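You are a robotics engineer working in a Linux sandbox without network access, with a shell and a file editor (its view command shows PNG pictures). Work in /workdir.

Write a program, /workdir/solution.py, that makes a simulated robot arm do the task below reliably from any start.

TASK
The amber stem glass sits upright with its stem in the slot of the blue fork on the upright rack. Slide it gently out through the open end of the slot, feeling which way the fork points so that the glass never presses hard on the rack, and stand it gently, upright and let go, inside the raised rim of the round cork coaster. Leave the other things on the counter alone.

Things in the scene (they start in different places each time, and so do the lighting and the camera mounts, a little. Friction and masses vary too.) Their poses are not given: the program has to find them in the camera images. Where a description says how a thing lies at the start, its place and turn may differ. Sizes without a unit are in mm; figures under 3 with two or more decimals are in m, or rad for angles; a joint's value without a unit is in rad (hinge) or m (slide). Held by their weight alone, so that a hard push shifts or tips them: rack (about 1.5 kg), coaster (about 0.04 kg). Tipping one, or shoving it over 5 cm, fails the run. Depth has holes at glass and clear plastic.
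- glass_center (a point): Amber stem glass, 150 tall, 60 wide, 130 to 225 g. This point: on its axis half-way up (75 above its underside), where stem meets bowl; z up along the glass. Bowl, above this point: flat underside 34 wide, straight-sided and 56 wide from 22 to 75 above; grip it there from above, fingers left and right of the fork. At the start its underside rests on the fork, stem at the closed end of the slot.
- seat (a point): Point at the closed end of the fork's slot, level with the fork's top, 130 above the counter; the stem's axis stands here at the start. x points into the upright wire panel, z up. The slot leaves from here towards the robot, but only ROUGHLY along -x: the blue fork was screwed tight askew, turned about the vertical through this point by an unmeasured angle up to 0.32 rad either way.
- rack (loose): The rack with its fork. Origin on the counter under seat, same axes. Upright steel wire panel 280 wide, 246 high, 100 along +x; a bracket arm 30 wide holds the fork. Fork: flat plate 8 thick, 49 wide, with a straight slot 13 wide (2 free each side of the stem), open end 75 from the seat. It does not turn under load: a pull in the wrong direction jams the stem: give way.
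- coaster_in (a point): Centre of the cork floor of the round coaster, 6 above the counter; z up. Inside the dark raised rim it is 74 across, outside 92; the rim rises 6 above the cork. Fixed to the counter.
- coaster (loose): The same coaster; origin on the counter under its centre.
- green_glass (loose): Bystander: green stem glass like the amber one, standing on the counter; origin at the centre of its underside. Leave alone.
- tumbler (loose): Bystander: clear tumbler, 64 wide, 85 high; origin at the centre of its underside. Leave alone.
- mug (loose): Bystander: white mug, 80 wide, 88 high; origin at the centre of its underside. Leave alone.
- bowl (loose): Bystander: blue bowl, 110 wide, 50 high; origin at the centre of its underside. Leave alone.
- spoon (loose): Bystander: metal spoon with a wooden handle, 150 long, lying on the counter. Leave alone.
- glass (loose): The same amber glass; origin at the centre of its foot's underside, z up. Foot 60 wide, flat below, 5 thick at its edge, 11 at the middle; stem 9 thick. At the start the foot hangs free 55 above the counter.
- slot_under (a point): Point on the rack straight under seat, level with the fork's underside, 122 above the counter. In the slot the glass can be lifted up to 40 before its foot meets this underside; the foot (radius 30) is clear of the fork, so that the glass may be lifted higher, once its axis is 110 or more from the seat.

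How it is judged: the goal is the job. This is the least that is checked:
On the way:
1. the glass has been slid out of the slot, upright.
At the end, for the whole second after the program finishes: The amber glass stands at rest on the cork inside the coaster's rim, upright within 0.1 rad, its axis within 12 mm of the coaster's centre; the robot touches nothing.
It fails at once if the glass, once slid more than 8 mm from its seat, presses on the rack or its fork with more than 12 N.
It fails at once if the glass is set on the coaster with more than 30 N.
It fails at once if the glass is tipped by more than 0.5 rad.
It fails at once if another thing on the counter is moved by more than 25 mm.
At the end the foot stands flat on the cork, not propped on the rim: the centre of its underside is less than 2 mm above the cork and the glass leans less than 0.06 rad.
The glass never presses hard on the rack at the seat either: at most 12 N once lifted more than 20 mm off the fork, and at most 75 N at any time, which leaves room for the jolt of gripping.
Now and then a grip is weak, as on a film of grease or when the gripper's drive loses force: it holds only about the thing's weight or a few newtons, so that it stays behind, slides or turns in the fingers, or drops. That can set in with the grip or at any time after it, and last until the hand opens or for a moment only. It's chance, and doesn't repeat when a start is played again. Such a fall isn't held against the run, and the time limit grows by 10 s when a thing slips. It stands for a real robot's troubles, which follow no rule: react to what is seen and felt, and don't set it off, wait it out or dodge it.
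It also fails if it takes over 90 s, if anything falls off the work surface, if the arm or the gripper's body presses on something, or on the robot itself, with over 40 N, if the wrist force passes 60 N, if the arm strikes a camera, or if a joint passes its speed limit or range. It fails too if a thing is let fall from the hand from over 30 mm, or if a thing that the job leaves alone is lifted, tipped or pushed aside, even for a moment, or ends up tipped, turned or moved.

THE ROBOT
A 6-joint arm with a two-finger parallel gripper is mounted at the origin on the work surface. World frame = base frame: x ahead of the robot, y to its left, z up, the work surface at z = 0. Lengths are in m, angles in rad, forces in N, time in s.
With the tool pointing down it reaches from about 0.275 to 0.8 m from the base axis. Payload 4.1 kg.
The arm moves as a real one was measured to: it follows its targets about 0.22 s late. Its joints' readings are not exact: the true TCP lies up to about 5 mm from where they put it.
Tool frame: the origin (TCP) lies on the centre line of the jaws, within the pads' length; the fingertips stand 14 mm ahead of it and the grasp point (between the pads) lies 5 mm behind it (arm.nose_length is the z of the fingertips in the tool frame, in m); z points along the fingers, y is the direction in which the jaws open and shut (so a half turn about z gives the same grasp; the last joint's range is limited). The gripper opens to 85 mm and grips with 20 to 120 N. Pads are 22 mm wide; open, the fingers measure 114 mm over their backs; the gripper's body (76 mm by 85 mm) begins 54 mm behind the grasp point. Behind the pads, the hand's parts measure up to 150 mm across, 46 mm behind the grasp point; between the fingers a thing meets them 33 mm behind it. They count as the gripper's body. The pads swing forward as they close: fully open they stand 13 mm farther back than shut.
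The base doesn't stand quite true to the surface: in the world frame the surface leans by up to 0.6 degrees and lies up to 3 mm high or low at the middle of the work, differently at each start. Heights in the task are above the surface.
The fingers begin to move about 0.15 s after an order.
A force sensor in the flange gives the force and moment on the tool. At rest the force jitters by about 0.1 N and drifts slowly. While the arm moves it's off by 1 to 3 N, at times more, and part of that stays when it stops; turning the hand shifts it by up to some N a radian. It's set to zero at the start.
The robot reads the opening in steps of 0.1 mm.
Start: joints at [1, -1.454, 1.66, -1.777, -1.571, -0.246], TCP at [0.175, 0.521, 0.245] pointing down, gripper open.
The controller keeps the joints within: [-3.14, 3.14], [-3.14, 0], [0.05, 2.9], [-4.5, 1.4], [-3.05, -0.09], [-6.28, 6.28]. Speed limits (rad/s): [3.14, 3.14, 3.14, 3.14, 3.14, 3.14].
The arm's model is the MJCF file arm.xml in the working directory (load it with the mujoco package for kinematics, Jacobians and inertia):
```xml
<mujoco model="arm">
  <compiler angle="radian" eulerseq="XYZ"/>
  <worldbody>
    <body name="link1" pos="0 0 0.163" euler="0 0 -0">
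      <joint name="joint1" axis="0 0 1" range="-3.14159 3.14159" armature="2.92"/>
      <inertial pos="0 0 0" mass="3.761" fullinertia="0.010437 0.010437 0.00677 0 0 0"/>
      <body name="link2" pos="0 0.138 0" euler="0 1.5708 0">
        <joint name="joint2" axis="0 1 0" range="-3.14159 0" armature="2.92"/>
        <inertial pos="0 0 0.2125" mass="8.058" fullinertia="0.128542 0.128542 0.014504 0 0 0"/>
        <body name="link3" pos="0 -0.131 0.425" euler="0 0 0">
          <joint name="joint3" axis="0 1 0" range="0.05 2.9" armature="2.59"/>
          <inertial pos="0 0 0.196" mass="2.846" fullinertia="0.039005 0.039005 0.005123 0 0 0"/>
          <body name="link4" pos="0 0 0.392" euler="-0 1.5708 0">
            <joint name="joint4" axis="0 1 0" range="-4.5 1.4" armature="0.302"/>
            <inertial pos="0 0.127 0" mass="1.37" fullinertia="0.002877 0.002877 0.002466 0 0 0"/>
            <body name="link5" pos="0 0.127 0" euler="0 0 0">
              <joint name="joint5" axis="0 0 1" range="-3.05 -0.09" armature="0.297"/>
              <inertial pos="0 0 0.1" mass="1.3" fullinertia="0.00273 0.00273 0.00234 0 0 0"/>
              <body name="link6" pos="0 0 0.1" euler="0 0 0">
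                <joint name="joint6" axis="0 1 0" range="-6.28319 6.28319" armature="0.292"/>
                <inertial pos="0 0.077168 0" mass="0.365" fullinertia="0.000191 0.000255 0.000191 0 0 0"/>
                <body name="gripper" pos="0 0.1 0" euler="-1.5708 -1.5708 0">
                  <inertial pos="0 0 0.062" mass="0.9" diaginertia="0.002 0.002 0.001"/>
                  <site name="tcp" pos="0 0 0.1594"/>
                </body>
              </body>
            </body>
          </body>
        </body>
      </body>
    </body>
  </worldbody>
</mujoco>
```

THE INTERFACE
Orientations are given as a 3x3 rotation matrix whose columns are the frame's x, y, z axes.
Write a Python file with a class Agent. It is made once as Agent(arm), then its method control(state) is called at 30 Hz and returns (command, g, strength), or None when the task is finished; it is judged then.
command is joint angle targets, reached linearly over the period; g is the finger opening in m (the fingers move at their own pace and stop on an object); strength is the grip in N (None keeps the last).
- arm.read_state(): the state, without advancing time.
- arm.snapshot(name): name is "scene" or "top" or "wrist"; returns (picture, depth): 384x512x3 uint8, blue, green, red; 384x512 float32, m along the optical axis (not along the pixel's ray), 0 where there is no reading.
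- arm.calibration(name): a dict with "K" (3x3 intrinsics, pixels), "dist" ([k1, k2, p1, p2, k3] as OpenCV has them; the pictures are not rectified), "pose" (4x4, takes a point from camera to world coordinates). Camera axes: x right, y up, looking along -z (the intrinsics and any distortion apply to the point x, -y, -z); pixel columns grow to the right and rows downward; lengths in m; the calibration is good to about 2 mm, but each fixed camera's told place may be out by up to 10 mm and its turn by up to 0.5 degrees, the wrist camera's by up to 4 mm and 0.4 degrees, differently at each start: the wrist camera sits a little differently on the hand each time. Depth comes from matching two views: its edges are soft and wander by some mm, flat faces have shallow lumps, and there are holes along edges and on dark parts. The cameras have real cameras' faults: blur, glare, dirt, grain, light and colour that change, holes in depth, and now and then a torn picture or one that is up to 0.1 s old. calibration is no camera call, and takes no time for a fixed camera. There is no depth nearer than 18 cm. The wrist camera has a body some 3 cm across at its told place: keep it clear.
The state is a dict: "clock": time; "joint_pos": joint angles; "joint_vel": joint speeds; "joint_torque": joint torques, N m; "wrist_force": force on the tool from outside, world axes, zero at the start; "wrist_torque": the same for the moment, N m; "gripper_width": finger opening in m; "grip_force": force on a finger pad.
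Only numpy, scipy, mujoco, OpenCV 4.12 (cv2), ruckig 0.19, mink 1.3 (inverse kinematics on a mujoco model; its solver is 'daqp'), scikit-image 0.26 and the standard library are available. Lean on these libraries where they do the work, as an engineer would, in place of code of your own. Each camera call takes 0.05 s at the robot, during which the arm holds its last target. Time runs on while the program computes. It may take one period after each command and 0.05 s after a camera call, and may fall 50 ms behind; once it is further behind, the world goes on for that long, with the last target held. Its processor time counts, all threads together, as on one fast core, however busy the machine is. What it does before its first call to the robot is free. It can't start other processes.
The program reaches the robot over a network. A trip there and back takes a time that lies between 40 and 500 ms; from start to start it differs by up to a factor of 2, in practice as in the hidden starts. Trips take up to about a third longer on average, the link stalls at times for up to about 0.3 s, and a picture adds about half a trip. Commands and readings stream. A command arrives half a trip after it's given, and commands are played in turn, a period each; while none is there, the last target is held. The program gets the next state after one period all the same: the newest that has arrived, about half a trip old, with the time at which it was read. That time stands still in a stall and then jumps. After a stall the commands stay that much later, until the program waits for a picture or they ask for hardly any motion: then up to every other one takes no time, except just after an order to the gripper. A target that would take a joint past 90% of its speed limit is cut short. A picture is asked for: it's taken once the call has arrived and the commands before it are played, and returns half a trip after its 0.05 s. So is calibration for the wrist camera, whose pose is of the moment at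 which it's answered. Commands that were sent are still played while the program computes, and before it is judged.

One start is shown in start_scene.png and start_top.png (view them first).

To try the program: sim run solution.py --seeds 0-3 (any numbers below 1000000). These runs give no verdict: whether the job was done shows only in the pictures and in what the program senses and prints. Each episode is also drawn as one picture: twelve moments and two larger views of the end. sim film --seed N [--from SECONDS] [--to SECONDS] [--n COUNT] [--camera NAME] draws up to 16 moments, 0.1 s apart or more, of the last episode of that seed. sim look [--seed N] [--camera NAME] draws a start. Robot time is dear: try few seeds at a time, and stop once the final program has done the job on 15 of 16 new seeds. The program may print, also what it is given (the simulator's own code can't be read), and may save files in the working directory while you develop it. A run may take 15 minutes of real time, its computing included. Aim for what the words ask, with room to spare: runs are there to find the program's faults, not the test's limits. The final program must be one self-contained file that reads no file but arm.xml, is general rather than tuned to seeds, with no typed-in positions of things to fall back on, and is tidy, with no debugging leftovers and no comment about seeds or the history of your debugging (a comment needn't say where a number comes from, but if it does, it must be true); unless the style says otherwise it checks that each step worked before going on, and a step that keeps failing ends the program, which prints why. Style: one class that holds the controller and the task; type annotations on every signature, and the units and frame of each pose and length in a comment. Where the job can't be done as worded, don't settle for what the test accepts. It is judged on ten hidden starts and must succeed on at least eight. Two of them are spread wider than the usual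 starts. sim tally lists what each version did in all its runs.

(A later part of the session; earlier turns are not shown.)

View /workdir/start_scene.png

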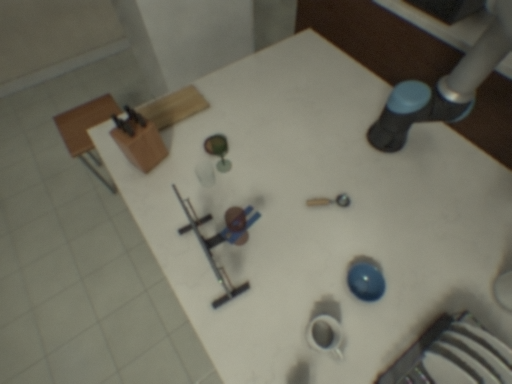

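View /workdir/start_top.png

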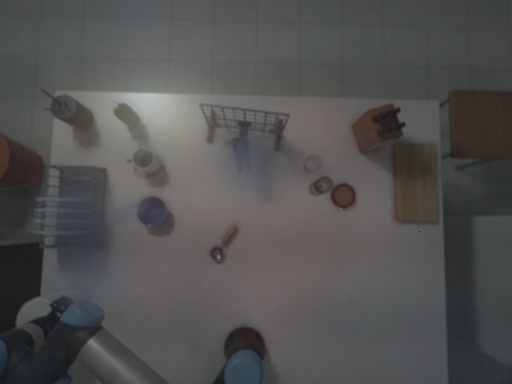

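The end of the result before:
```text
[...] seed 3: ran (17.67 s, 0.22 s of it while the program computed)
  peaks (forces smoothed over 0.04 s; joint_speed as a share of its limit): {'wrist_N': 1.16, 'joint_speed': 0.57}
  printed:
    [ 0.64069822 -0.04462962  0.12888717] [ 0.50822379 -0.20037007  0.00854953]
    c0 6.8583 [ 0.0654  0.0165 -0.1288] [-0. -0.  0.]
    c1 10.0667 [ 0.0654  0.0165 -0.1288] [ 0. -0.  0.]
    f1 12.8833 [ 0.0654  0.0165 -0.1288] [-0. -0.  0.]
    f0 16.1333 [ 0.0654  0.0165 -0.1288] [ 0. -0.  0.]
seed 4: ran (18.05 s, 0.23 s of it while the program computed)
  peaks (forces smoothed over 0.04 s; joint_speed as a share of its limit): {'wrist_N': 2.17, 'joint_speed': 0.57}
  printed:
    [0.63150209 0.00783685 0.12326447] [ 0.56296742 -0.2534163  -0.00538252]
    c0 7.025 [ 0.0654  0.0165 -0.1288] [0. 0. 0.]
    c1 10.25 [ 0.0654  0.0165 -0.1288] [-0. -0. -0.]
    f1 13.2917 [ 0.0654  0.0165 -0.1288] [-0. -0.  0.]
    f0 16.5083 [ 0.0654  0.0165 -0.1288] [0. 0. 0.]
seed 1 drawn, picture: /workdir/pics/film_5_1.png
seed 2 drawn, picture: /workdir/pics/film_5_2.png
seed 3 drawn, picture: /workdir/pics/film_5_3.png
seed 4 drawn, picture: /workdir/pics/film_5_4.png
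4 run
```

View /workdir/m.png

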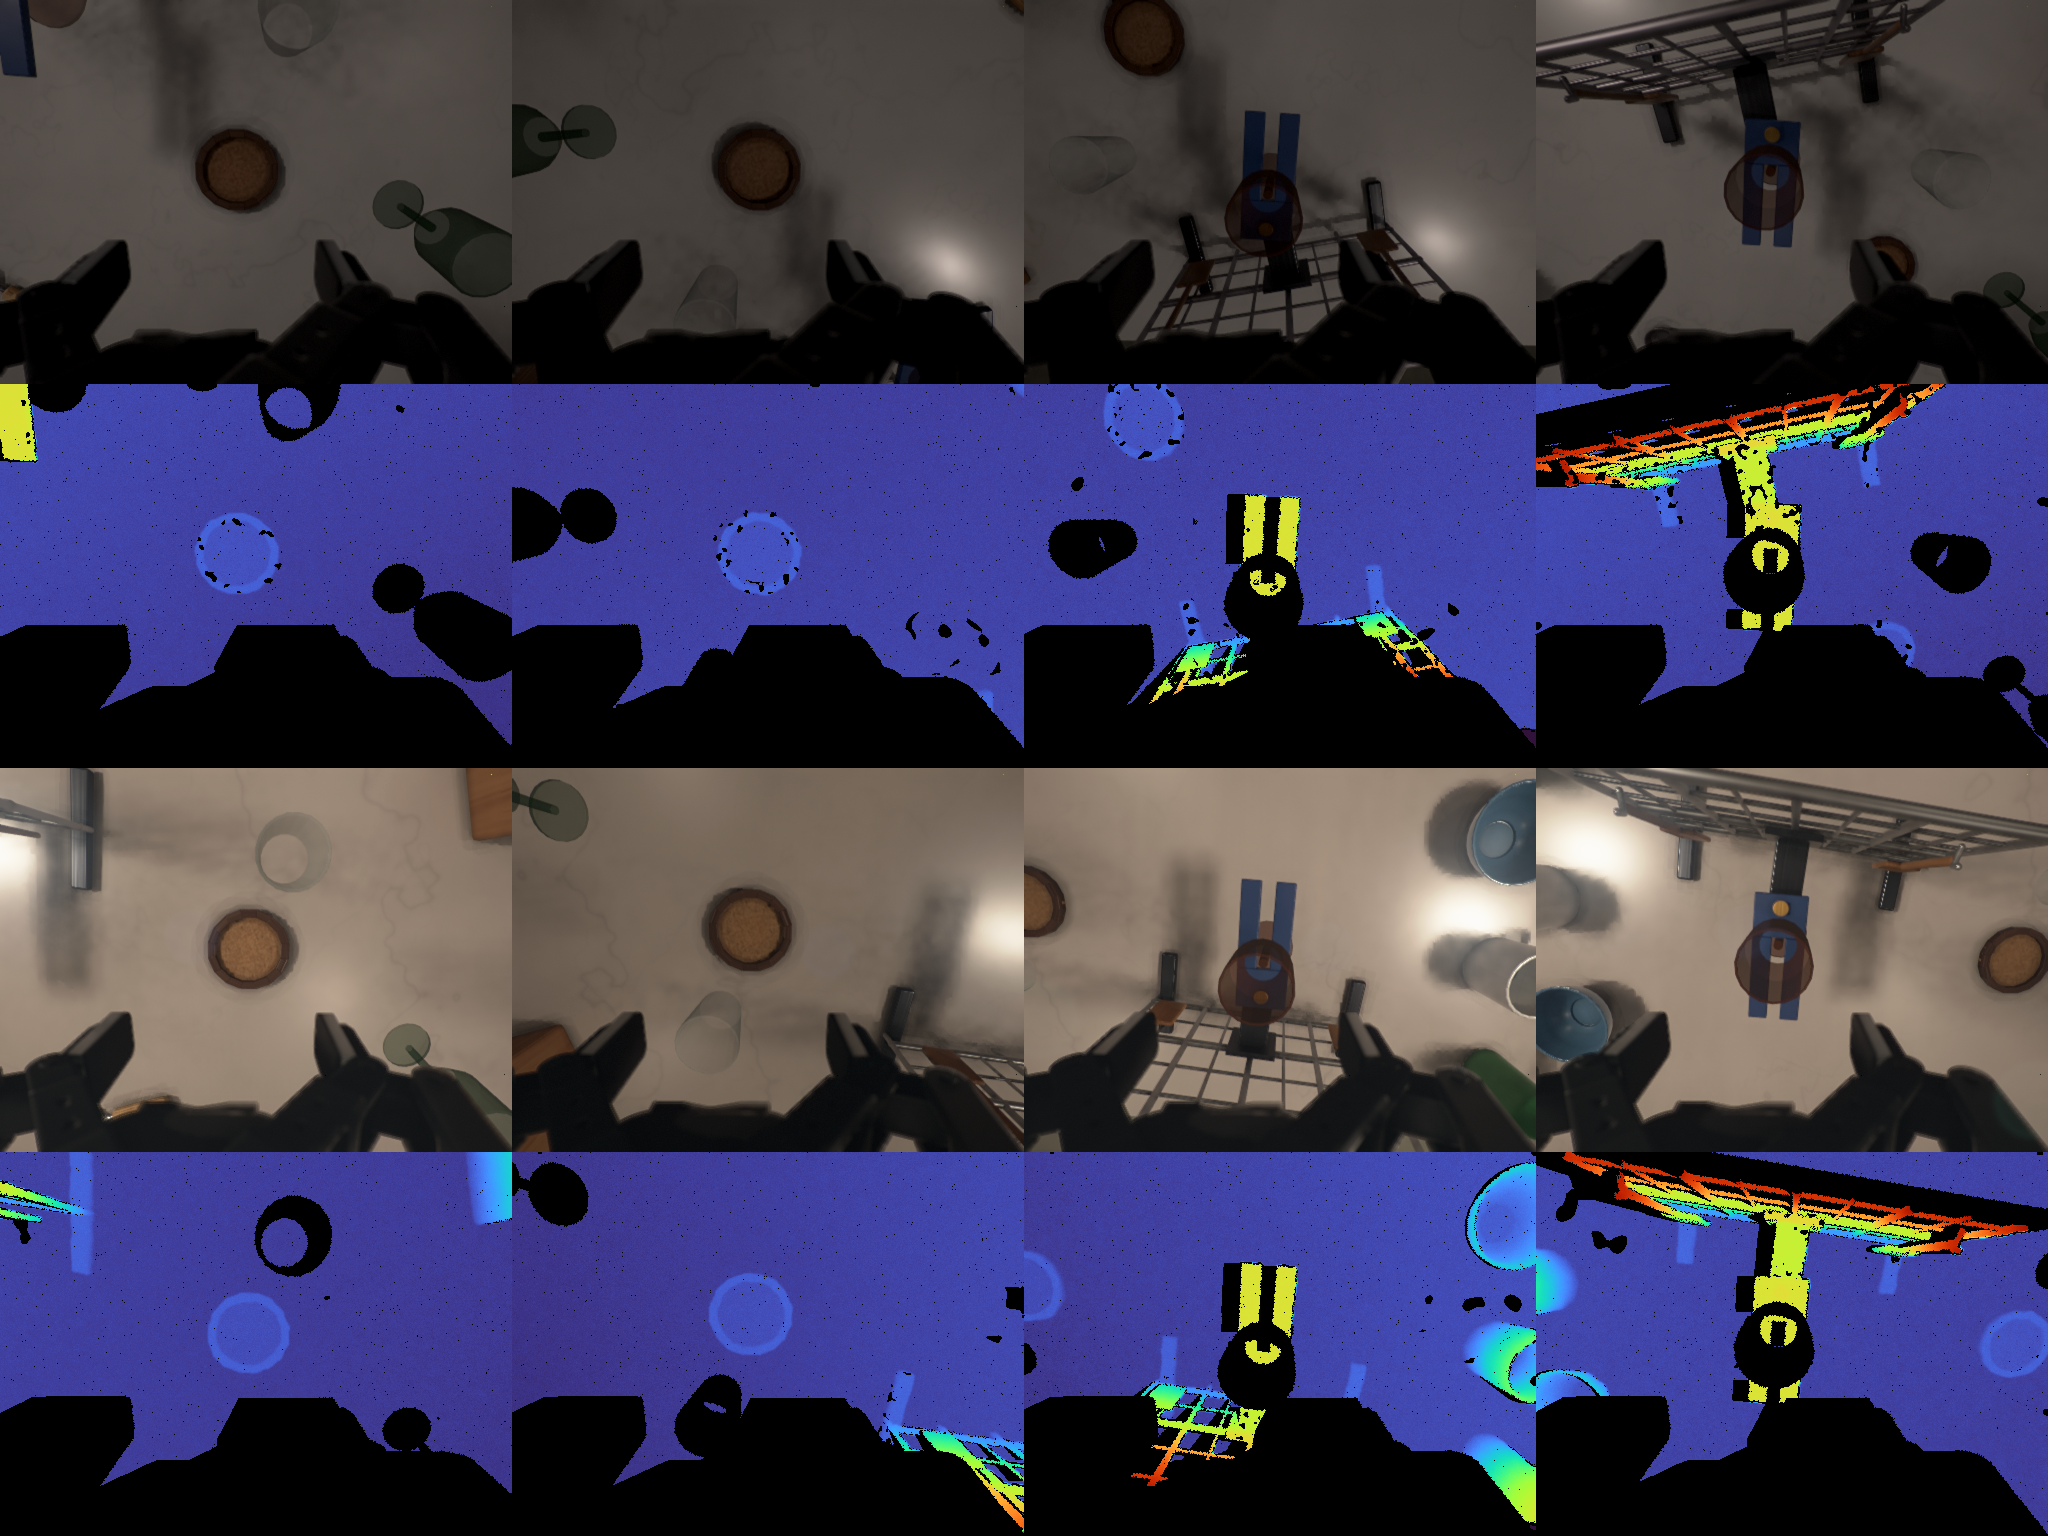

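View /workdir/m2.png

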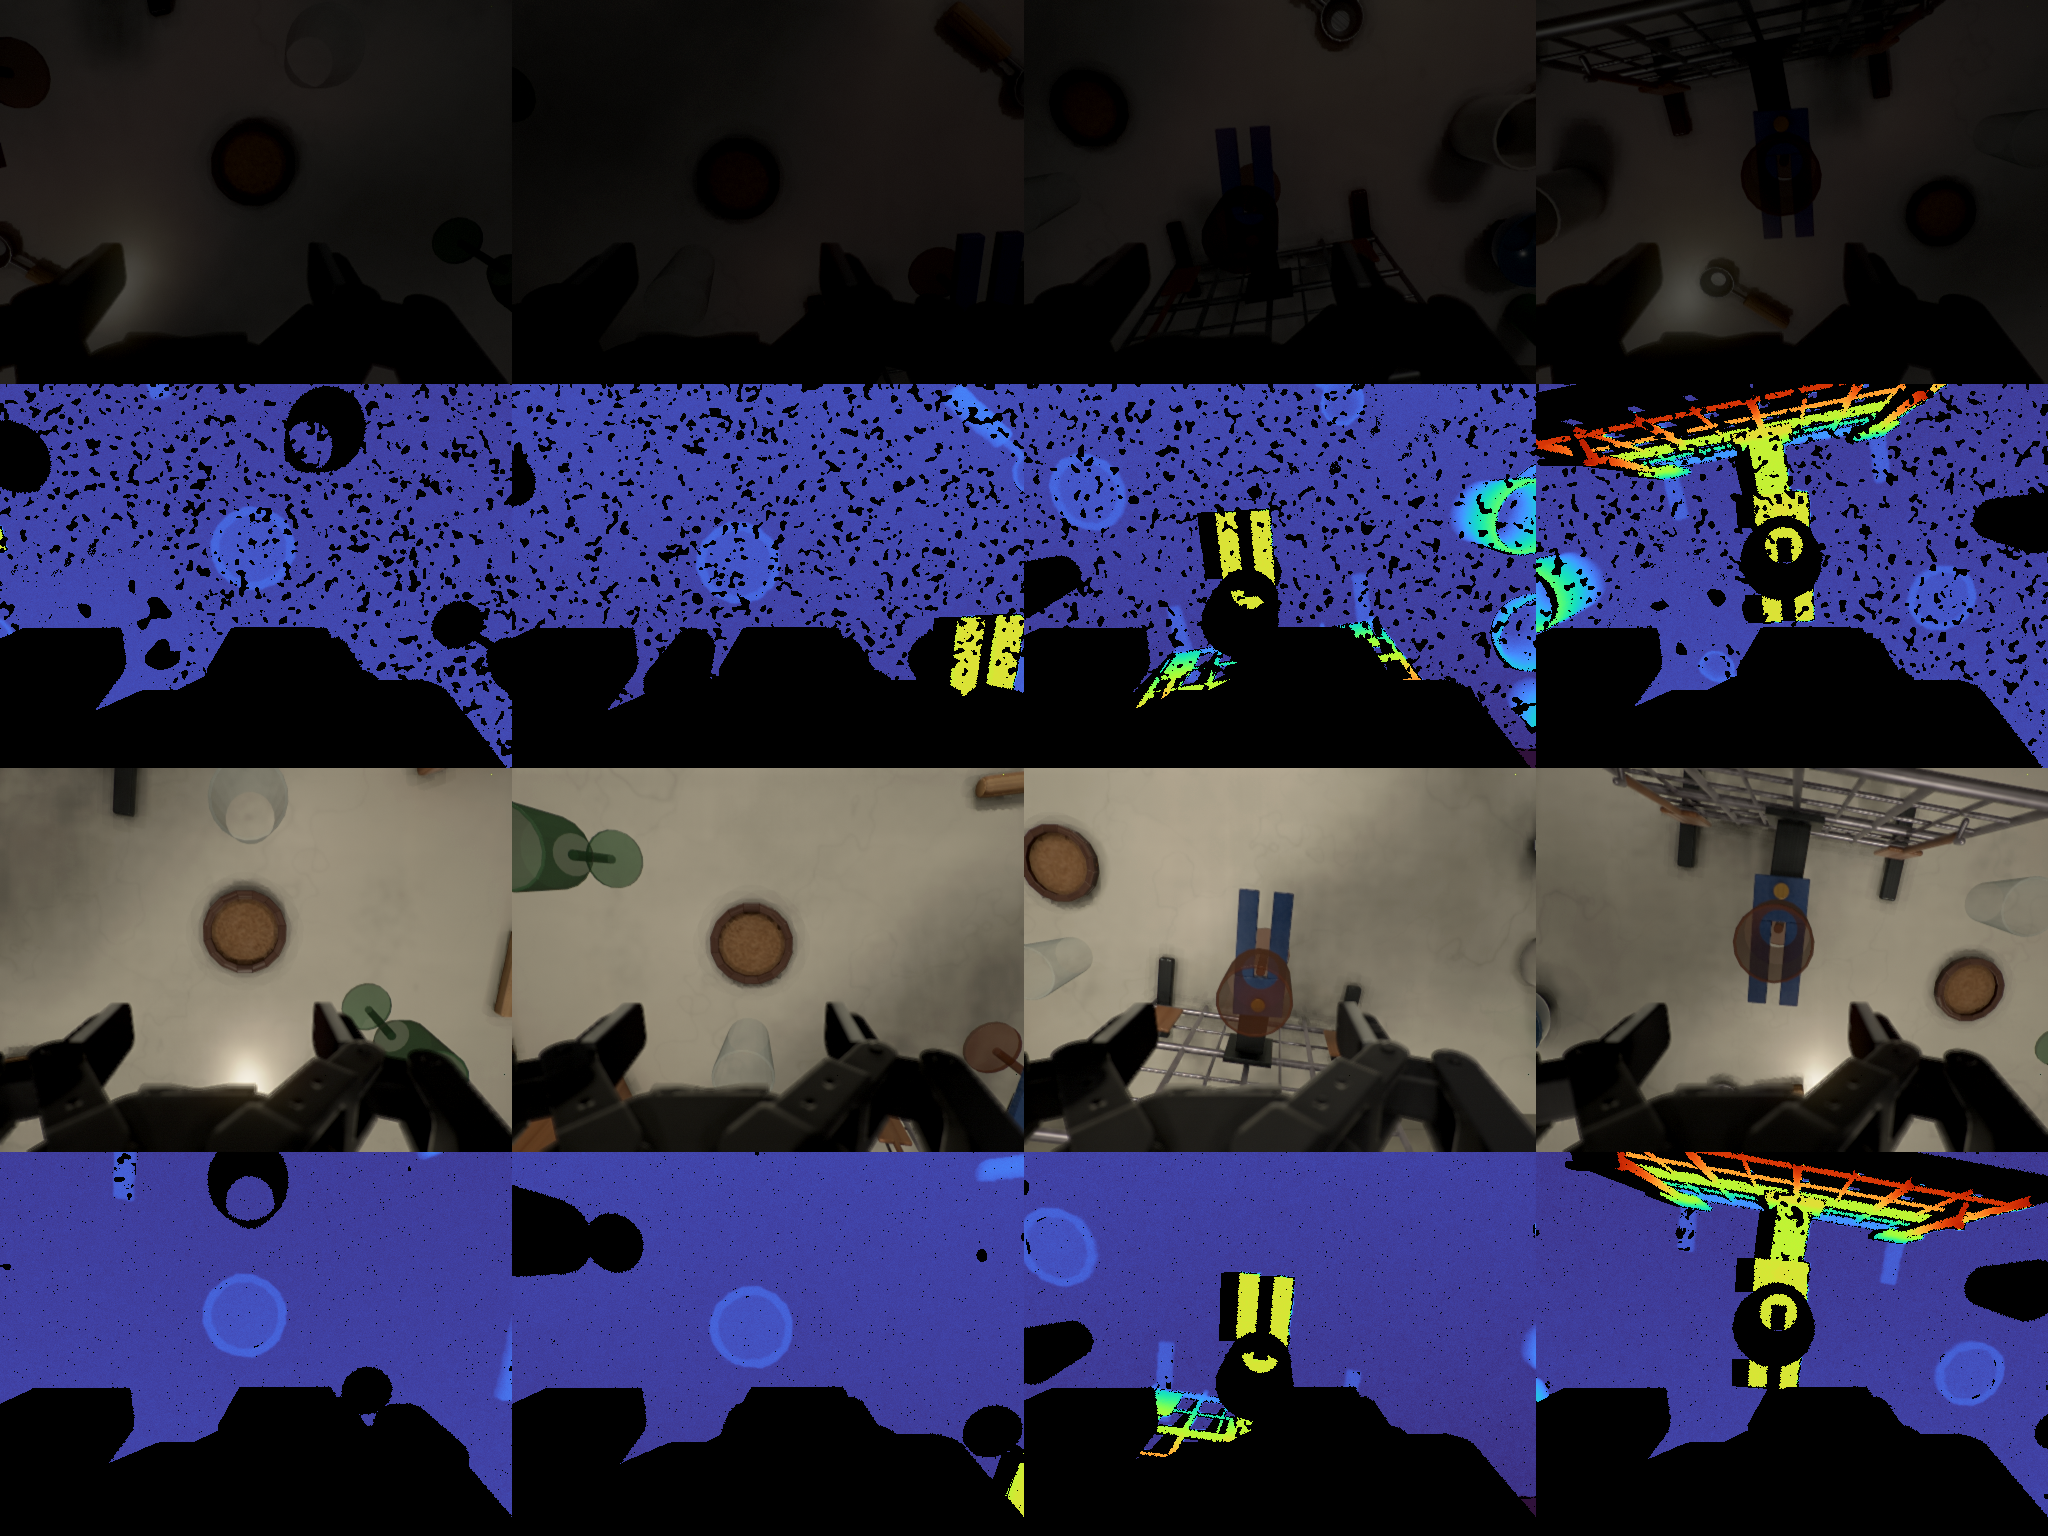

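```bash
cd /workdir; cat > p1.py <<'E'
import pickle,glob,cv2,numpy as np,sys,time
from scipy import ndimage as ni, optimize as op
np.set_printoptions(precision=4,suppress=True,linewidth=200)
def project(cal,P):
    c=(P.reshape(-1,3)-cal['pose'][:3,3])@cal['pose'][:3,:3]*[1,-1,-1]
    return cv2.projectPoints(c,np.zeros(3),np.zeros(3),cal['K'],cal['dist'])[0].reshape(*P.shape[:-1],2).astype('f4')
def cloud(dep,cal):
    v,u=np.mgrid[:384:2,:512:2];r=cv2.undistortPoints(np.stack([u,v],-1).reshape(-1,1,2).astype('f4'),cal['K'],cal['dist'])[:,0]
    d=dep[::2,::2].reshape(-1,1);return ((np.c_[r[:,0],-r[:,1],-np.ones(len(r))]*d)@cal['pose'][:3,:3].T+cal['pose'][:3,3])[d[:,0]>0]
def circle(r,sg=1,n=48):
    a=np.arange(n)*2*np.pi/n;N=np.c_[np.cos(a),np.sin(a)];return np.c_[r*N,sg*N]
def forkm():
    E=[[s,y*sg,0,n*sg] for sg in(1,-1) for y,n,s0 in((.0245,1,-.03),(.0065,-1,.02)) for s in np.arange(s0,.073,.004)]
    E+=[[.075,y*sg,1,0] for sg in(1,-1) for y in np.linspace(.009,.022,10)]
    return np.array(E)
def fit(im,cal,ch,E,c,z,span,angs):
    H=int((span+.09)*1000);g=np.arange(-H,H+1)*.001;X,Y=np.meshgrid(c[0]+g,c[1]+g,indexing='ij')
    uv=project(cal,np.stack([X,Y,0*X+z],-1));o=cv2.remap(im[...,ch].astype('f4'),uv,None,cv2.INTER_LINEAR,borderMode=cv2.BORDER_REPLICATE)
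    o/=np.percentile(o,70)+1
    G=[ni.gaussian_filter(o,1.2,order=k) for k in((1,0),(0,1))]
    def con(x,y,a,order):
        R=np.array([[np.cos(a),np.sin(a)],[-np.sin(a),np.cos(a)]]);p=E[:,:2]@R*1000+H;n=E[:,2:]@R
        idx=[np.add.outer(x,p[:,0]),np.add.outer(y,p[:,1])]
        return sum(ni.map_coordinates(G[k],idx,order=order,mode='nearest')*n[:,k] for k in(0,1))
    s=np.arange(-span*1000,span*1000+1,2);x,y=[a.ravel() for a in np.meshgrid(s,s)]
    S=np.array([np.tanh(con(x,y,a,0)/.04).mean(1) for a in angs]);i,j=np.unravel_index(S.argmax(),S.shape)
    p0=np.array([x[j],y[j],angs[i]*50])
    r=op.minimize(lambda p:-np.tanh(con(p[:1],p[1:2],p[2]/50,1)/.15).mean(),p0,method='Nelder-Mead',options=dict(initial_simplex=p0+np.r_[np.zeros((1,3)),np.eye(3)],xatol=.03,fatol=1e-4))
    p=r.x;return np.array([c[0]+p[0]/1000,c[1]+p[1]/1000,p[2]/50]),np.tanh(con(p[:1],p[1:2],p[2]/50,1)/.02).mean()
if __name__=='__main__':
  for f in sorted(glob.glob('data/w_*')):
    d=pickle.load(open(f,'rb'));print(f)
    for k in('c0','c1','f0','f1'):
        im,dep,cal,T,p=d[k];t=time.time();P=cloud(dep,cal);near=np.hypot(*(P[:,:2]-p[:2]).T)<.15
        z0=np.median(P[near&(abs(P[:,2])<.015),2])
        if k[0]=='c': print(k,round(z0,4),fit(im,cal,2,np.r_[circle(.046),circle(.037,-1)],p,z0+.012,.03,[0]),time.time()-t)
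        else:
            zf=np.median(P[(abs(P[:,2]-z0-.13)<.006)&(P[:,0]<p[0]-.03)&near,2])
            print(k,round(z0,4),round(zf-z0,4),fit(im,cal,2,forkm(),p,z0+.13,.04,np.pi+np.arange(-.9,.9,.04)),fit(im,cal,0,circle(.028),p,z0+.205,.04,[0]),time.time()-t)
E
python p1.py
```

```text
data/w_1799216163318.pkl
c0 -0.0037 (array([ 0.5051, -0.2017,  0.0581]), np.float64(0.7126621896170513)) 0.1774120330810547
c1 -0.0041 (array([ 0.5032, -0.1993,  0.0147]), np.float64(0.7165343713292339)) 0.068572998046875
f0 -0.0028 0.1297 (array([ 0.6716, -0.0413,  3.0747]), np.float64(0.9867600071130644)) (array([ 0.6717, -0.0418, -0.0003]), np.float64(0.7236154143037009)) 0.6895172595977783
f1 -0.0031 0.1298 (array([ 0.6717, -0.0398,  3.0735]), np.float64(0.9745289912956762)) (array([ 0.6705, -0.0397,  0.0039]), np.float64(0.6255791193664831)) 0.6636006832122803
data/w_1799216164448.pkl
c0 -0.005 (array([ 0.6059, -0.1947,  0.0185]), np.float64(0.7143843787375849)) 0.09900045394897461
c1 -0.0049 (array([ 0.6099, -0.1904,  0.    ]), np.float64(0.8242244032671072)) 0.04144692420959473
f0 -0.0029 0.1299 (array([0.6487, 0.1243, 3.0555]), np.float64(0.9805966662766517)) (array([ 0.6496,  0.124 , -0.0005]), np.float64(0.7715731385608592)) 0.590364933013916
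f1 -0.0028 0.1297 (array([0.6543, 0.1286, 3.0582]), np.float64(0.9555809449995947)) (array([ 0.6531,  0.128 , -0.0003]), np.float64(0.7117748104544)) 0.534254789352417
data/w_1799216165814.pkl
c0 -0.0021 (array([ 0.546 , -0.1742,  0.022 ]), np.float64(0.8437801462771947)) 0.06621193885803223
c1 -0.0016 (array([ 0.5494, -0.1776, -0.0135]), np.float64(0.6413321059241575)) 0.07169985771179199
f0 -0.0032 0.1306 (array([0.6362, 0.0404, 3.2014]), np.float64(0.9983284976982252)) (array([0.6383, 0.0403, 0.0008]), np.float64(0.9756182428234386)) 0.8511953353881836
f1 -0.0028 0.1303 (array([0.6403, 0.0372, 3.2091]), np.float64(0.9681947601369472)) (array([0.6403, 0.0372, 0.0343]), np.float64(0.6044896779447004)) 0.7929379940032959
data/w_1799216166155.pkl
c0 -0.004 (array([ 0.5753, -0.2573,  0.0594]), np.float64(0.6605459028313242)) 0.05472612380981445
c1 -0.0036 (array([ 0.5708, -0.2554,  0.0291]), np.float64(0.6207610119406065)) 0.040682077407836914
f0 -0.0054 0.1311 (array([0.6714, 0.0041, 3.052 ]), np.float64(0.9979069657138695)) (array([ 0.6733,  0.0039, -0.009 ]), np.float64(0.9889965949998384)) 0.48746585845947266
f1 -0.0051 0.1305 (array([0.6719, 0.0056, 3.052 ]), np.float64(0.9558740968966748)) (array([0.6719, 0.0057, 0.0216]), np.float64(0.5892250250306343)) 0.7021768093109131
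```

```bash
cd /workdir; cat > g2.py <<'E'
import sys; sys.path.insert(0,'/workdir')
E
sed '/^if __name__/,$d' p1.py > g2.py; sed 's/def cloud/def cloud0/; s/P=cloud(dep/P=cloud0(dep/; s#data/w_#data/x_#; /def run(s)/,$d' g1.py >> g2.py; cat >> g2.py <<'E'
    def above(s,c,z,yaw): 
        return [c[0]-.0654*np.cos(yaw)-.0165*np.sin(yaw),c[1]-.0654*np.sin(yaw)+.0165*np.cos(yaw),z,yaw]
    def z0(s,k,c):
        P=cloud(*s.D[k][1:3]);return np.median(P[(np.hypot(*(P[:,:2]-c[:2]).T)<.15)&(abs(P[:,2])<.015),2])
    def F(s): return np.mean([l[8:11] for l in s.log[-3:]],0)
    def mark(s,n): s.D.setdefault('marks',[]).append((n,len(s.log))); print(n,s.st['clock'],s.p,s.F(),s.st['gripper_width'],s.st['grip_force'])
    def run(s):
        s.c.update(s.st['joint_pos']); T=s.fk(s.st['joint_pos']); s.p=np.r_[T[:3,3],np.arctan2(T[1,0],T[0,0])]
        yield from s.snap('top','top'); yield from s.snap('scene','scene')
        fork,co=coarse(*s.D['top'][:3]); print(fork,co)
        yield from s.move(s.p+[0,0,.11,0])
        yield from s.move(s.above(co,.35,0)); yield from s.move(s.above(co,.22,0)); yield from s.snap('c0')
        zc=s.z0('c0',co); co,q=fit(s.D['c0'][0],s.D['c0'][2],2,np.r_[circle(.046),circle(.037,-1)],co,zc+.012,.03,[0])
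        yield from s.move(s.p+[0,0,.06,0]); R=[]
        for k,yaw in(('f0',0),('f1',np.pi)):
            yield from s.move(s.above(fork+[.025,0,0],.28,yaw)); yield from s.snap(k); z0=s.z0(k,fork); im,_,cal=s.D[k][:3]
            f,q=fit(im,cal,2,forkm(),fork+[.025,0,0],z0+.13,.03,np.pi+np.arange(-.7,.7,.05)); g,q2=fit(im,cal,0,circle(.028),f,z0+.205,.01,[0]); print(f,q,g,q2); R.append([*g[:2],f[2]])
        g=np.mean(R,0); co[:2]+=g[:2]-R[0][:2]; a=g[2]; u=np.array([np.cos(a),np.sin(a),0,0]); n=np.array([-u[1],u[0],0,0])
        yield from s.move([*g[:2],.25,a]); yield from s.move([*g[:2],z0+.18,a],.08); yield from s.wait(.6); s.mark('down')
        s.g=.064; yield from s.wait(.6); s.g=.0; yield from s.wait(1.); s.mark('grip'); yield from s.snap('h0')
        yield from s.move(s.p+[0,0,.008,0],.01); yield from s.wait(.8); s.mark('lift'); yield from s.snap('h1')
        p0=s.p.copy()
        for sg in(1,-1):
            F0=s.F()
            for i in range(110):
                s.p=s.p+sg*n*.0015*DT; yield
                if abs((s.F()-F0)@n[:3])>3: break
            yield from s.wait(.7); s.mark('probe'); yield from s.move(p0,.01); yield from s.wait(.7)
        s.mark('slide'); yield from s.move(s.p+u*.115,.02); s.mark('out'); yield from s.snap('h2')
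        yield from s.move(s.p-[0,0,.03,0],.05);s.mark('low'); yield from s.move([*co[:2],s.p[2],a],.08); s.mark('carried'); yield from s.snap('h3')
        yield from s.move([*co[:2],zc+.131+.005,a],.03); yield from s.wait(.7); F0=s.F(); s.mark('lower')
        for i in range(200):
            s.p=s.p-[0,0,.002*DT,0]; yield
            if (s.F()-F0)[2]>3: break
        s.mark('touch'); yield from s.wait(.8); s.mark('rest'); print(s.p[2]-zc-.131); yield from s.snap('h4')
        s.g=.08; yield from s.wait(1); yield from s.move(s.p+[0,0,.08,0],.1); yield from s.snap('e0'); yield from s.move(s.above(co,s.p[2],a)); yield from s.snap('e1')
E
sim run g2.py --seeds 5-6
cat > plot.py <<'E'
import pickle,glob,cv2,numpy as np,sys
def plot(L,marks,i0,i1,W=1900):
    L=np.array(L)[i0:i1];x=np.arange(len(L))*W/len(L);out=[]
    for cols,name in(((8,9,10),'F'),((11,12,13),'M'),((15,),'grip')):
        im=np.full((300 if name=='F' else 130,W,3),255,'u1');H=len(im);Y=L[:,cols];lo,hi=Y.min(),Y.max()+1e-6
        for v in np.linspace(lo,hi,5) if name!='F' else np.arange(np.ceil(lo),hi):
            y=int(H-10-(v-lo)/(hi-lo)*(H-20));cv2.line(im,(0,y),(W,y),(220,)*3);cv2.putText(im,f'{v:.2f}',(0,y),0,.35,(0,0,0))
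        for k in range(len(cols)): cv2.polylines(im,[np.c_[x,H-10-(Y[:,k]-lo)/(hi-lo)*(H-20)].astype('i4')],False,[(0,0,255),(0,160,0),(255,0,0)][k])
        for n,i in marks:
            if i0<=i<i0+len(L): cv2.line(im,(int(x[i-i0]),0),(int(x[i-i0]),H),(150,)*3);name=='F' and cv2.putText(im,n,(int(x[i-i0]),12+12*(i%3)),0,.4,(0,0,0))
        out.append(im)
    return np.vstack(out)
if __name__=='__main__':
    fs=sorted(glob.glob('data/x_*'))[-2:];D=[pickle.load(open(f,'rb')) for f in fs]
    cv2.imwrite('m.png',np.vstack([plot(d['log'],d['marks'],d['marks'][0][1]-60,None) for d in D]))
    cv2.imwrite('m2.png',np.vstack([np.hstack([d[k][0] for k in ks]) for d in D for ks in(('f1','h0','h1','h2'),('h3','h4','e0','e1'))]))
E
python plot.py
```

View /workdir/m.png

View /workdir/m2.png

```text
seed 5: ran (56.17 s, 0.53 s of it while the program computed)
  peaks (forces smoothed over 0.04 s; joint_speed as a share of its limit): {'wrist_N': 10.06, 'joint_speed': 0.57}
  printed:
    [0.591  0.0433 0.1233] [ 0.5273 -0.1354  0.0082]
    c0 6.7833 [ 0.0654  0.0165 -0.1288] [-0. -0.  0.]
    f0 9.7 [ 0.0654  0.0165 -0.1288] [-0. -0. -0.]
    [0.6267 0.0303 2.7798] 0.9523097152211603 [0.6262 0.0298 0.0668] 0.9999297214467605
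    f1 13.1583 [ 0.0654  0.0165 -0.1288] [-0.  0. -0.]
    [0.6221 0.0359 2.7806] 0.9982077119704283 [0.6218 0.0353 0.032 ] 0.999998806853697
    down 16.3417 [0.624  0.0325 0.1771 2.7802] [-1.3203 -4.1118  0.049 ] 0.08504999999999999 0.0
    grip 17.9333 [0.624  0.0325 0.1771 2.7802] [-1.6828 -3.9996  3.4298] 0.05594999999999999 42.96813938766718
    h0 18.5333 [ 0.0654  0.0165 -0.1288] [ 0.0002 -0.      0.0004]
    lift 20.5833 [0.624  0.0325 0.1851 2.7802] [-1.6757 -3.7973 -2.0853] 0.05594999999999999 42.65017133206129
    h1 21.1917 [ 0.0654  0.0165 -0.1288] [-0.0001  0.     -0.0002]
    probe 25.875 [0.6221 0.0274 0.1851 2.7802] [-0.7897 -1.9672 -2.1068] 0.05594999999999999 42.727054841816425
    probe 31.5667 [0.6259 0.0377 0.1851 2.7802] [-2.7055 -5.9373 -1.5495] 0.05594999999999999 42.73822870105505
    slide 32.9 [0.624  0.0325 0.1851 2.7802] [-0.8509 -2.0122 -1.8354] 0.05594999999999999 42.92537659406662
    out 38.425 [0.5164 0.0732 0.1851 2.7802] [-0.9697 -4.1751 -2.0017] 0.05594999999999999 42.9144936427474
    h2 39.0333 [ 0.0654  0.0165 -0.1288] [-0.0001  0.     -0.0002]
    low 40.175 [0.5164 0.0732 0.1551 2.7802] [-1.6827 -4.1184 -1.401 ] 0.05594999999999999 42.91110444813967
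    carried 43.1083 [ 0.5291 -0.1376  0.1551  2.7802] [-1.4789 -3.0529 -1.7758] 0.05594999999999999 42.90141563862562
    h3 43.7083 [ 0.0654  0.0165 -0.1288] [-0.0001  0.0001 -0.0002]
    lower 45.65 [ 0.5291 -0.1376  0.1323  2.7802] [-1.8773 -3.7946 -1.4106] 0.05594999999999999 42.901148311793804
    touch 48.4167 [ 0.5291 -0.1376  0.1268  2.7802] [-2.2261 -3.7741  1.862 ] 0.05594999999999999 43.27911827713251
    rest 49.2 [ 0.5291 -0.1376  0.1268  2.7802] [-4.5098 -2.9269 10.313 ] 0.05594999999999999 43.861481957137585
    -0.0005333333333327472
    h4 49.8083 [ 0.0654  0.0165 -0.1288] [ 0.0003 -0.0001  0.0007]
    e0 52.8583 [ 0.0654  0.0165 -0.1288] [-0.  0. -0.]
    e1 54.525 [ 0.0654  0.0165 -0.1288] [-0.  0.  0.]
seed 6: ran (59.06 s, 0.45 s of it while the program computed)
  peaks (forces smoothed over 0.04 s; joint_speed as a share of its limit): {'wrist_N': 7.97, 'joint_speed': 0.58}
  printed:
    [0.5502 0.1026 0.1316] [ 0.5879 -0.3609  0.0149]
    c0 7.1583 [ 0.0654  0.0165 -0.1288] [-0. -0.  0.]
    f0 10.6417 [ 0.0654  0.0165 -0.1288] [ 0. -0. -0.]
    [0.5867 0.1118 3.4394] 0.9878181087159255 [0.5878 0.1117 0.0057] 0.9968071106028701
    f1 14.025 [ 0.0654  0.0165 -0.1288] [-0.  0.  0.]
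    [0.589  0.1163 3.4382] 0.9746369759197222 [ 0.5897  0.1163 -0.0104] 0.9455639545711138
    down 16.975 [0.5887 0.114  0.1818 3.4388] [-6.3503 -5.0364  0.5127] 0.08504999999999999 0.0
    grip 18.575 [0.5887 0.114  0.1818 3.4388] [-6.3314 -4.6772  3.0117] 0.05519999999999999 42.73578979074955
    h0 19.1667 [ 0.0654  0.0165 -0.1288] [0.0002 0.     0.0003]
    lift 21.1167 [0.5887 0.114  0.1898 3.4388] [-6.395  -5.1662 -1.993 ] 0.05519999999999999 42.49423127621412
    h1 21.725 [ 0.0654  0.0165 -0.1288] [-0.0001  0.     -0.0002]
    probe 26.0083 [0.5902 0.1091 0.1898 3.4388] [-7.1774 -2.1308 -1.1403] 0.05519999999999999 42.572156265378
    probe 31.7167 [0.5871 0.1193 0.1898 3.4388] [-5.5347 -7.5449 -1.7013] 0.05519999999999999 42.58366238325834
    slide 33.05 [0.5887 0.114  0.1898 3.4388] [-7.387  -2.3221 -0.974 ] 0.05519999999999999 42.83042997121811
    out 38.7083 [0.4788 0.0803 0.1898 3.4388] [-5.6754 -4.9183 -1.597 ] 0.05519999999999999 42.79072059318423
    h2 39.3083 [ 0.0654  0.0165 -0.1288] [-0.0001  0.     -0.0001]
    low 40.35 [0.4788 0.0803 0.1598 3.4388] [-6.4116 -4.9389 -0.7834] 0.05519999999999999 42.788274474442005
    carried 46.1583 [ 0.5854 -0.36    0.1598  3.4388] [-6.6037 -4.2977 -1.7424] 0.05519999999999999 42.77593167498708
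    h3 46.75 [ 0.0654  0.0165 -0.1288] [-0.0001  0.0001 -0.0002]
    lower 48.65 [ 0.5854 -0.36    0.1367  3.4388] [-6.4663 -4.3633 -0.8845] 0.05519999999999999 42.77494367212057
    touch 51.5167 [ 0.5854 -0.36    0.131   3.4388] [-7.0828 -4.0019  2.519 ] 0.05519999999999999 43.2281026057899
    rest 52.3083 [ 0.5854 -0.36    0.131   3.4388] [-8.1468 -3.2872  7.6783] 0.05519999999999999 43.62103348597884
    -0.0007333333333327252
    h4 52.9083 [ 0.0654  0.0165 -0.1288] [ 0.0001 -0.0001  0.0007]
    e0 55.8583 [ 0.0654  0.0165 -0.1288] [-0. -0. -0.]
    e1 57.5167 [ 0.0654  0.0165 -0.1288] [-0. -0. -0.]
seed 5 drawn, picture: /workdir/pics/film_7_5.png
seed 6 drawn, picture: /workdir/pics/film_7_6.png
2 run
```

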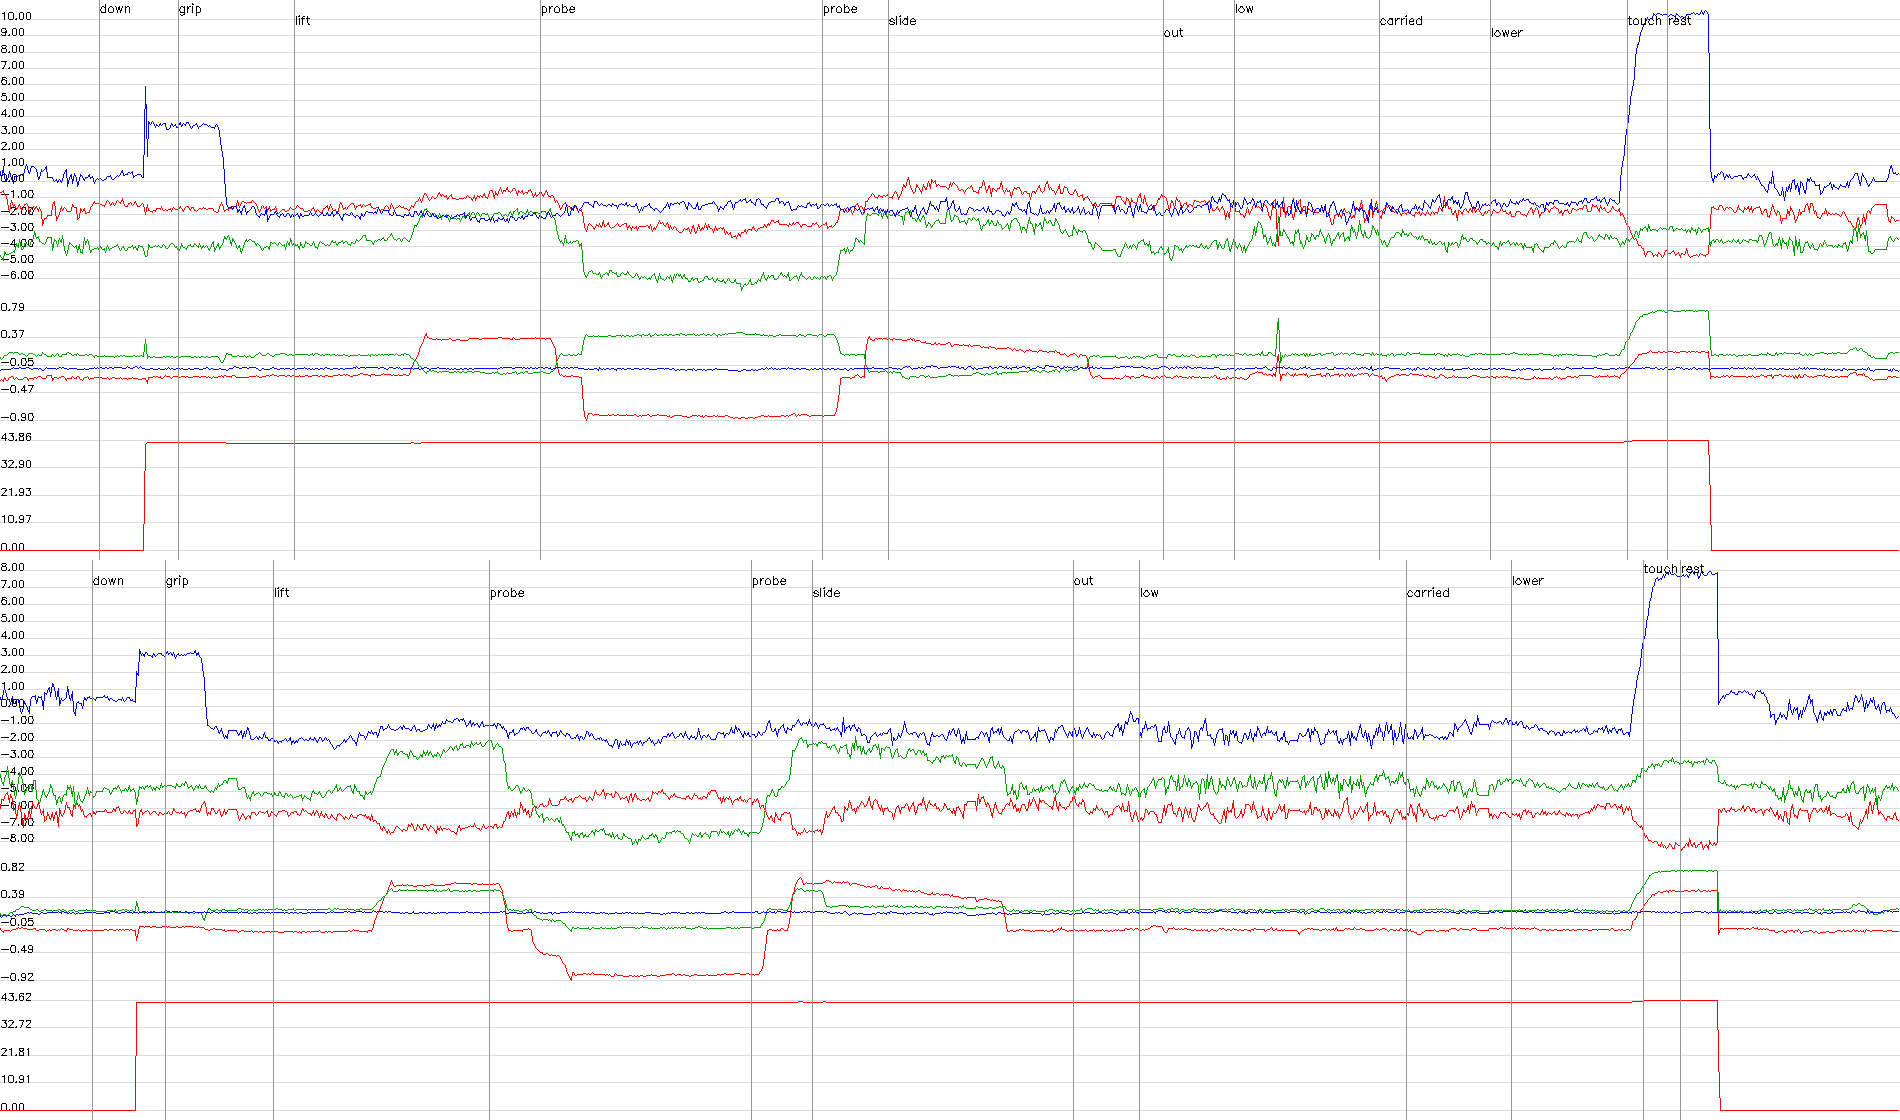

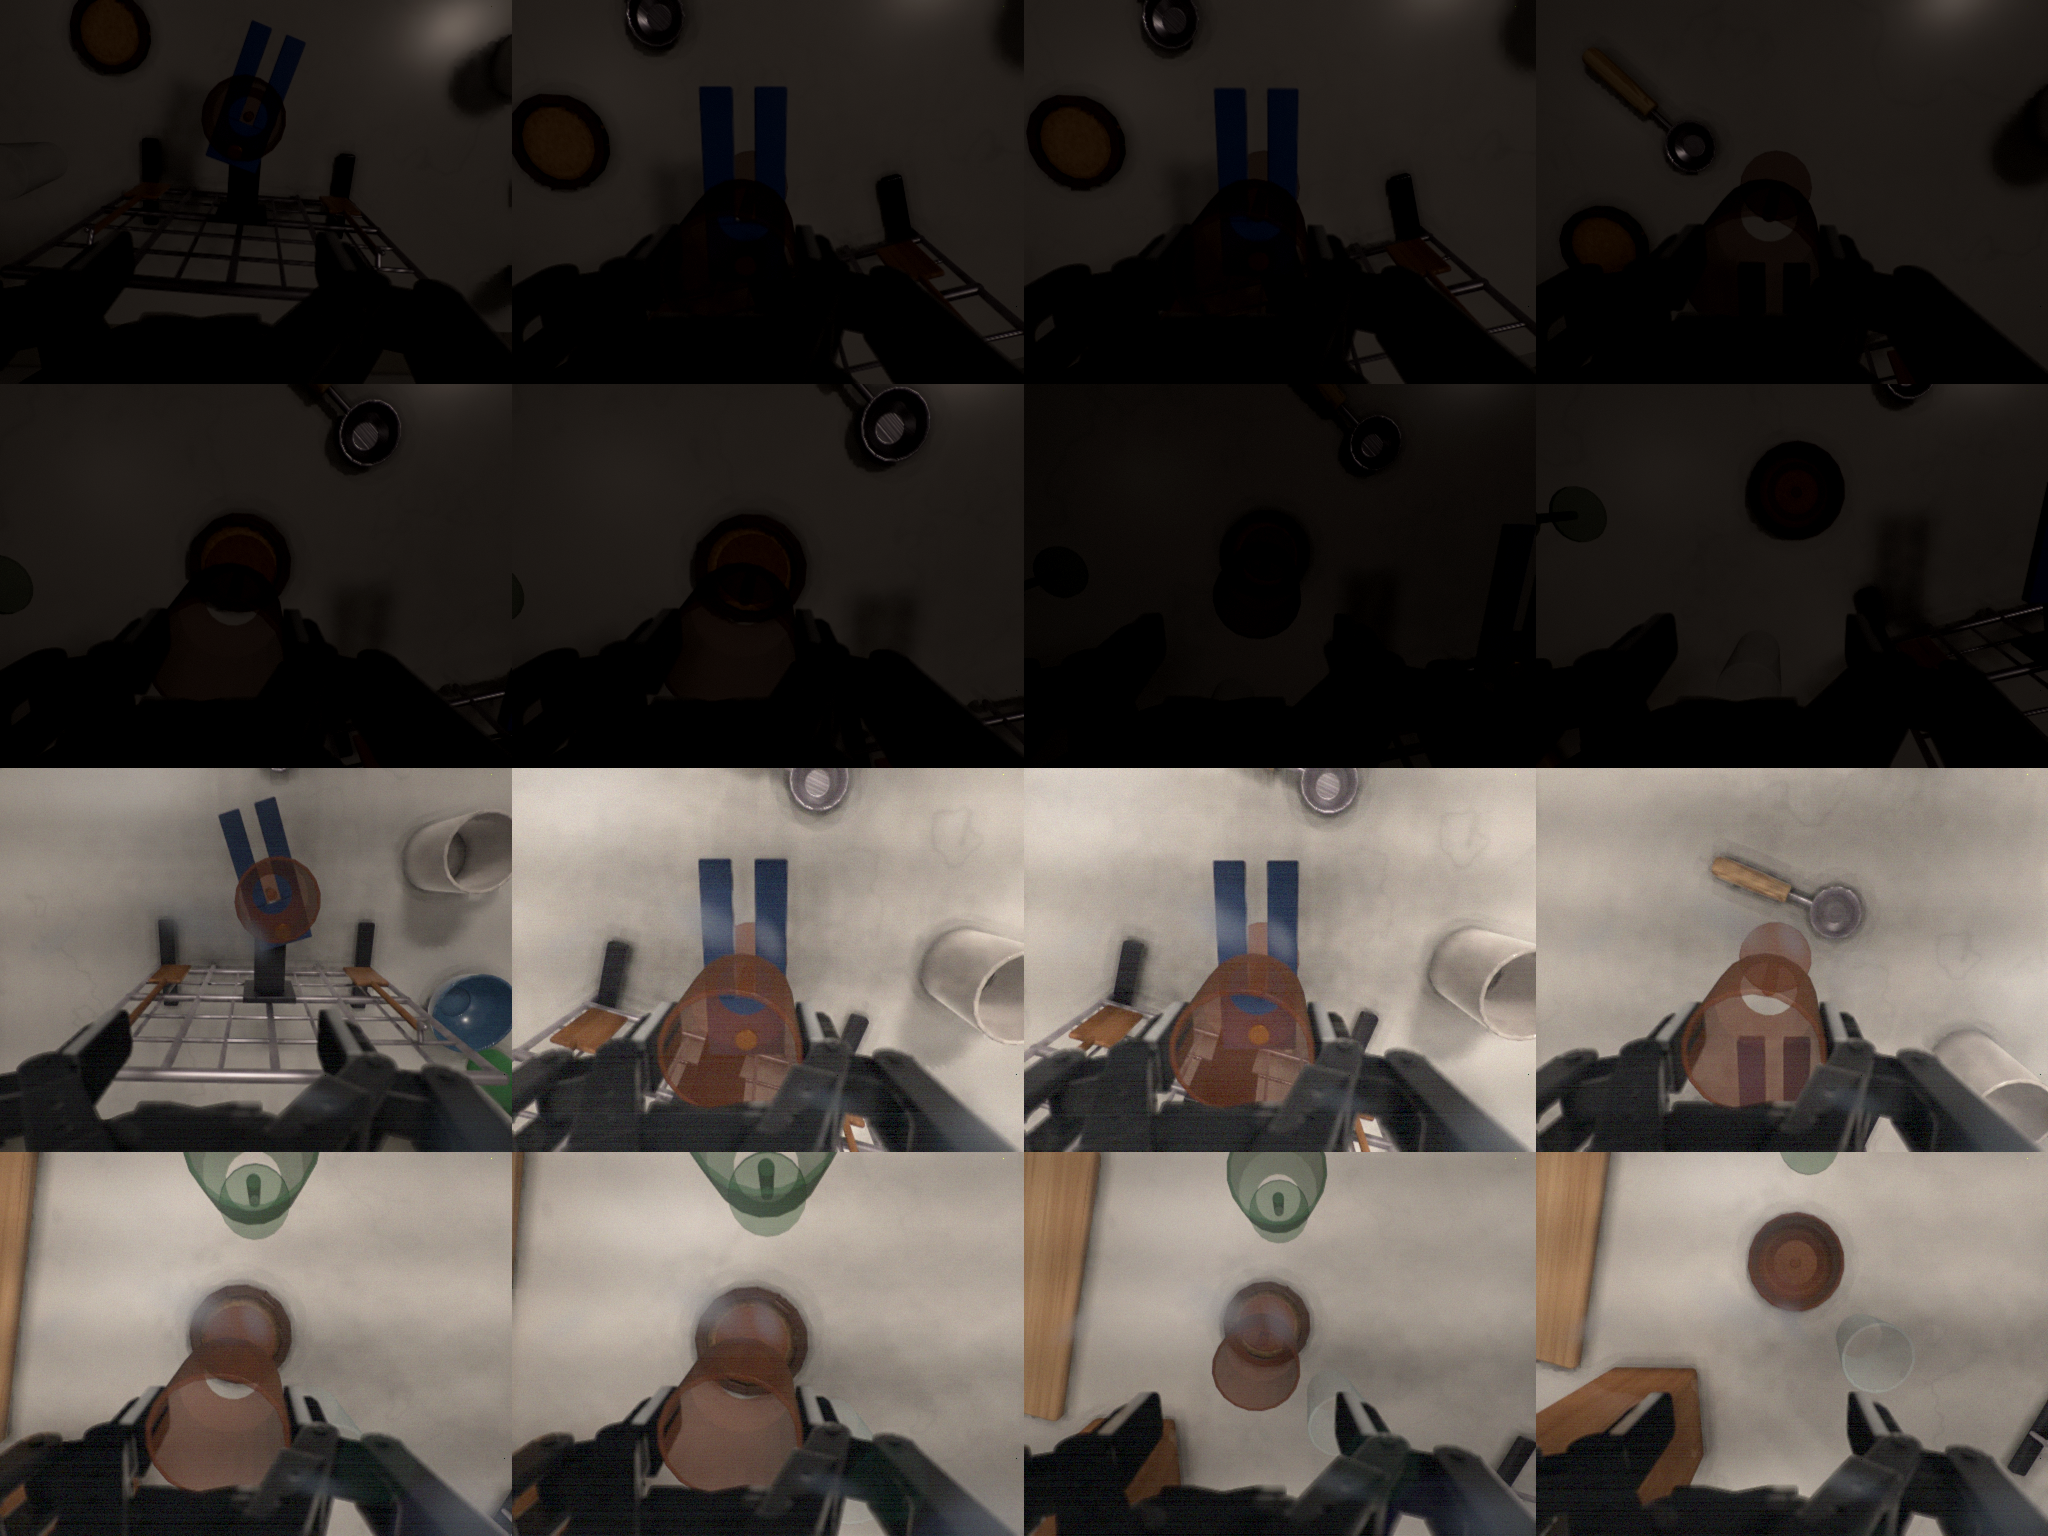

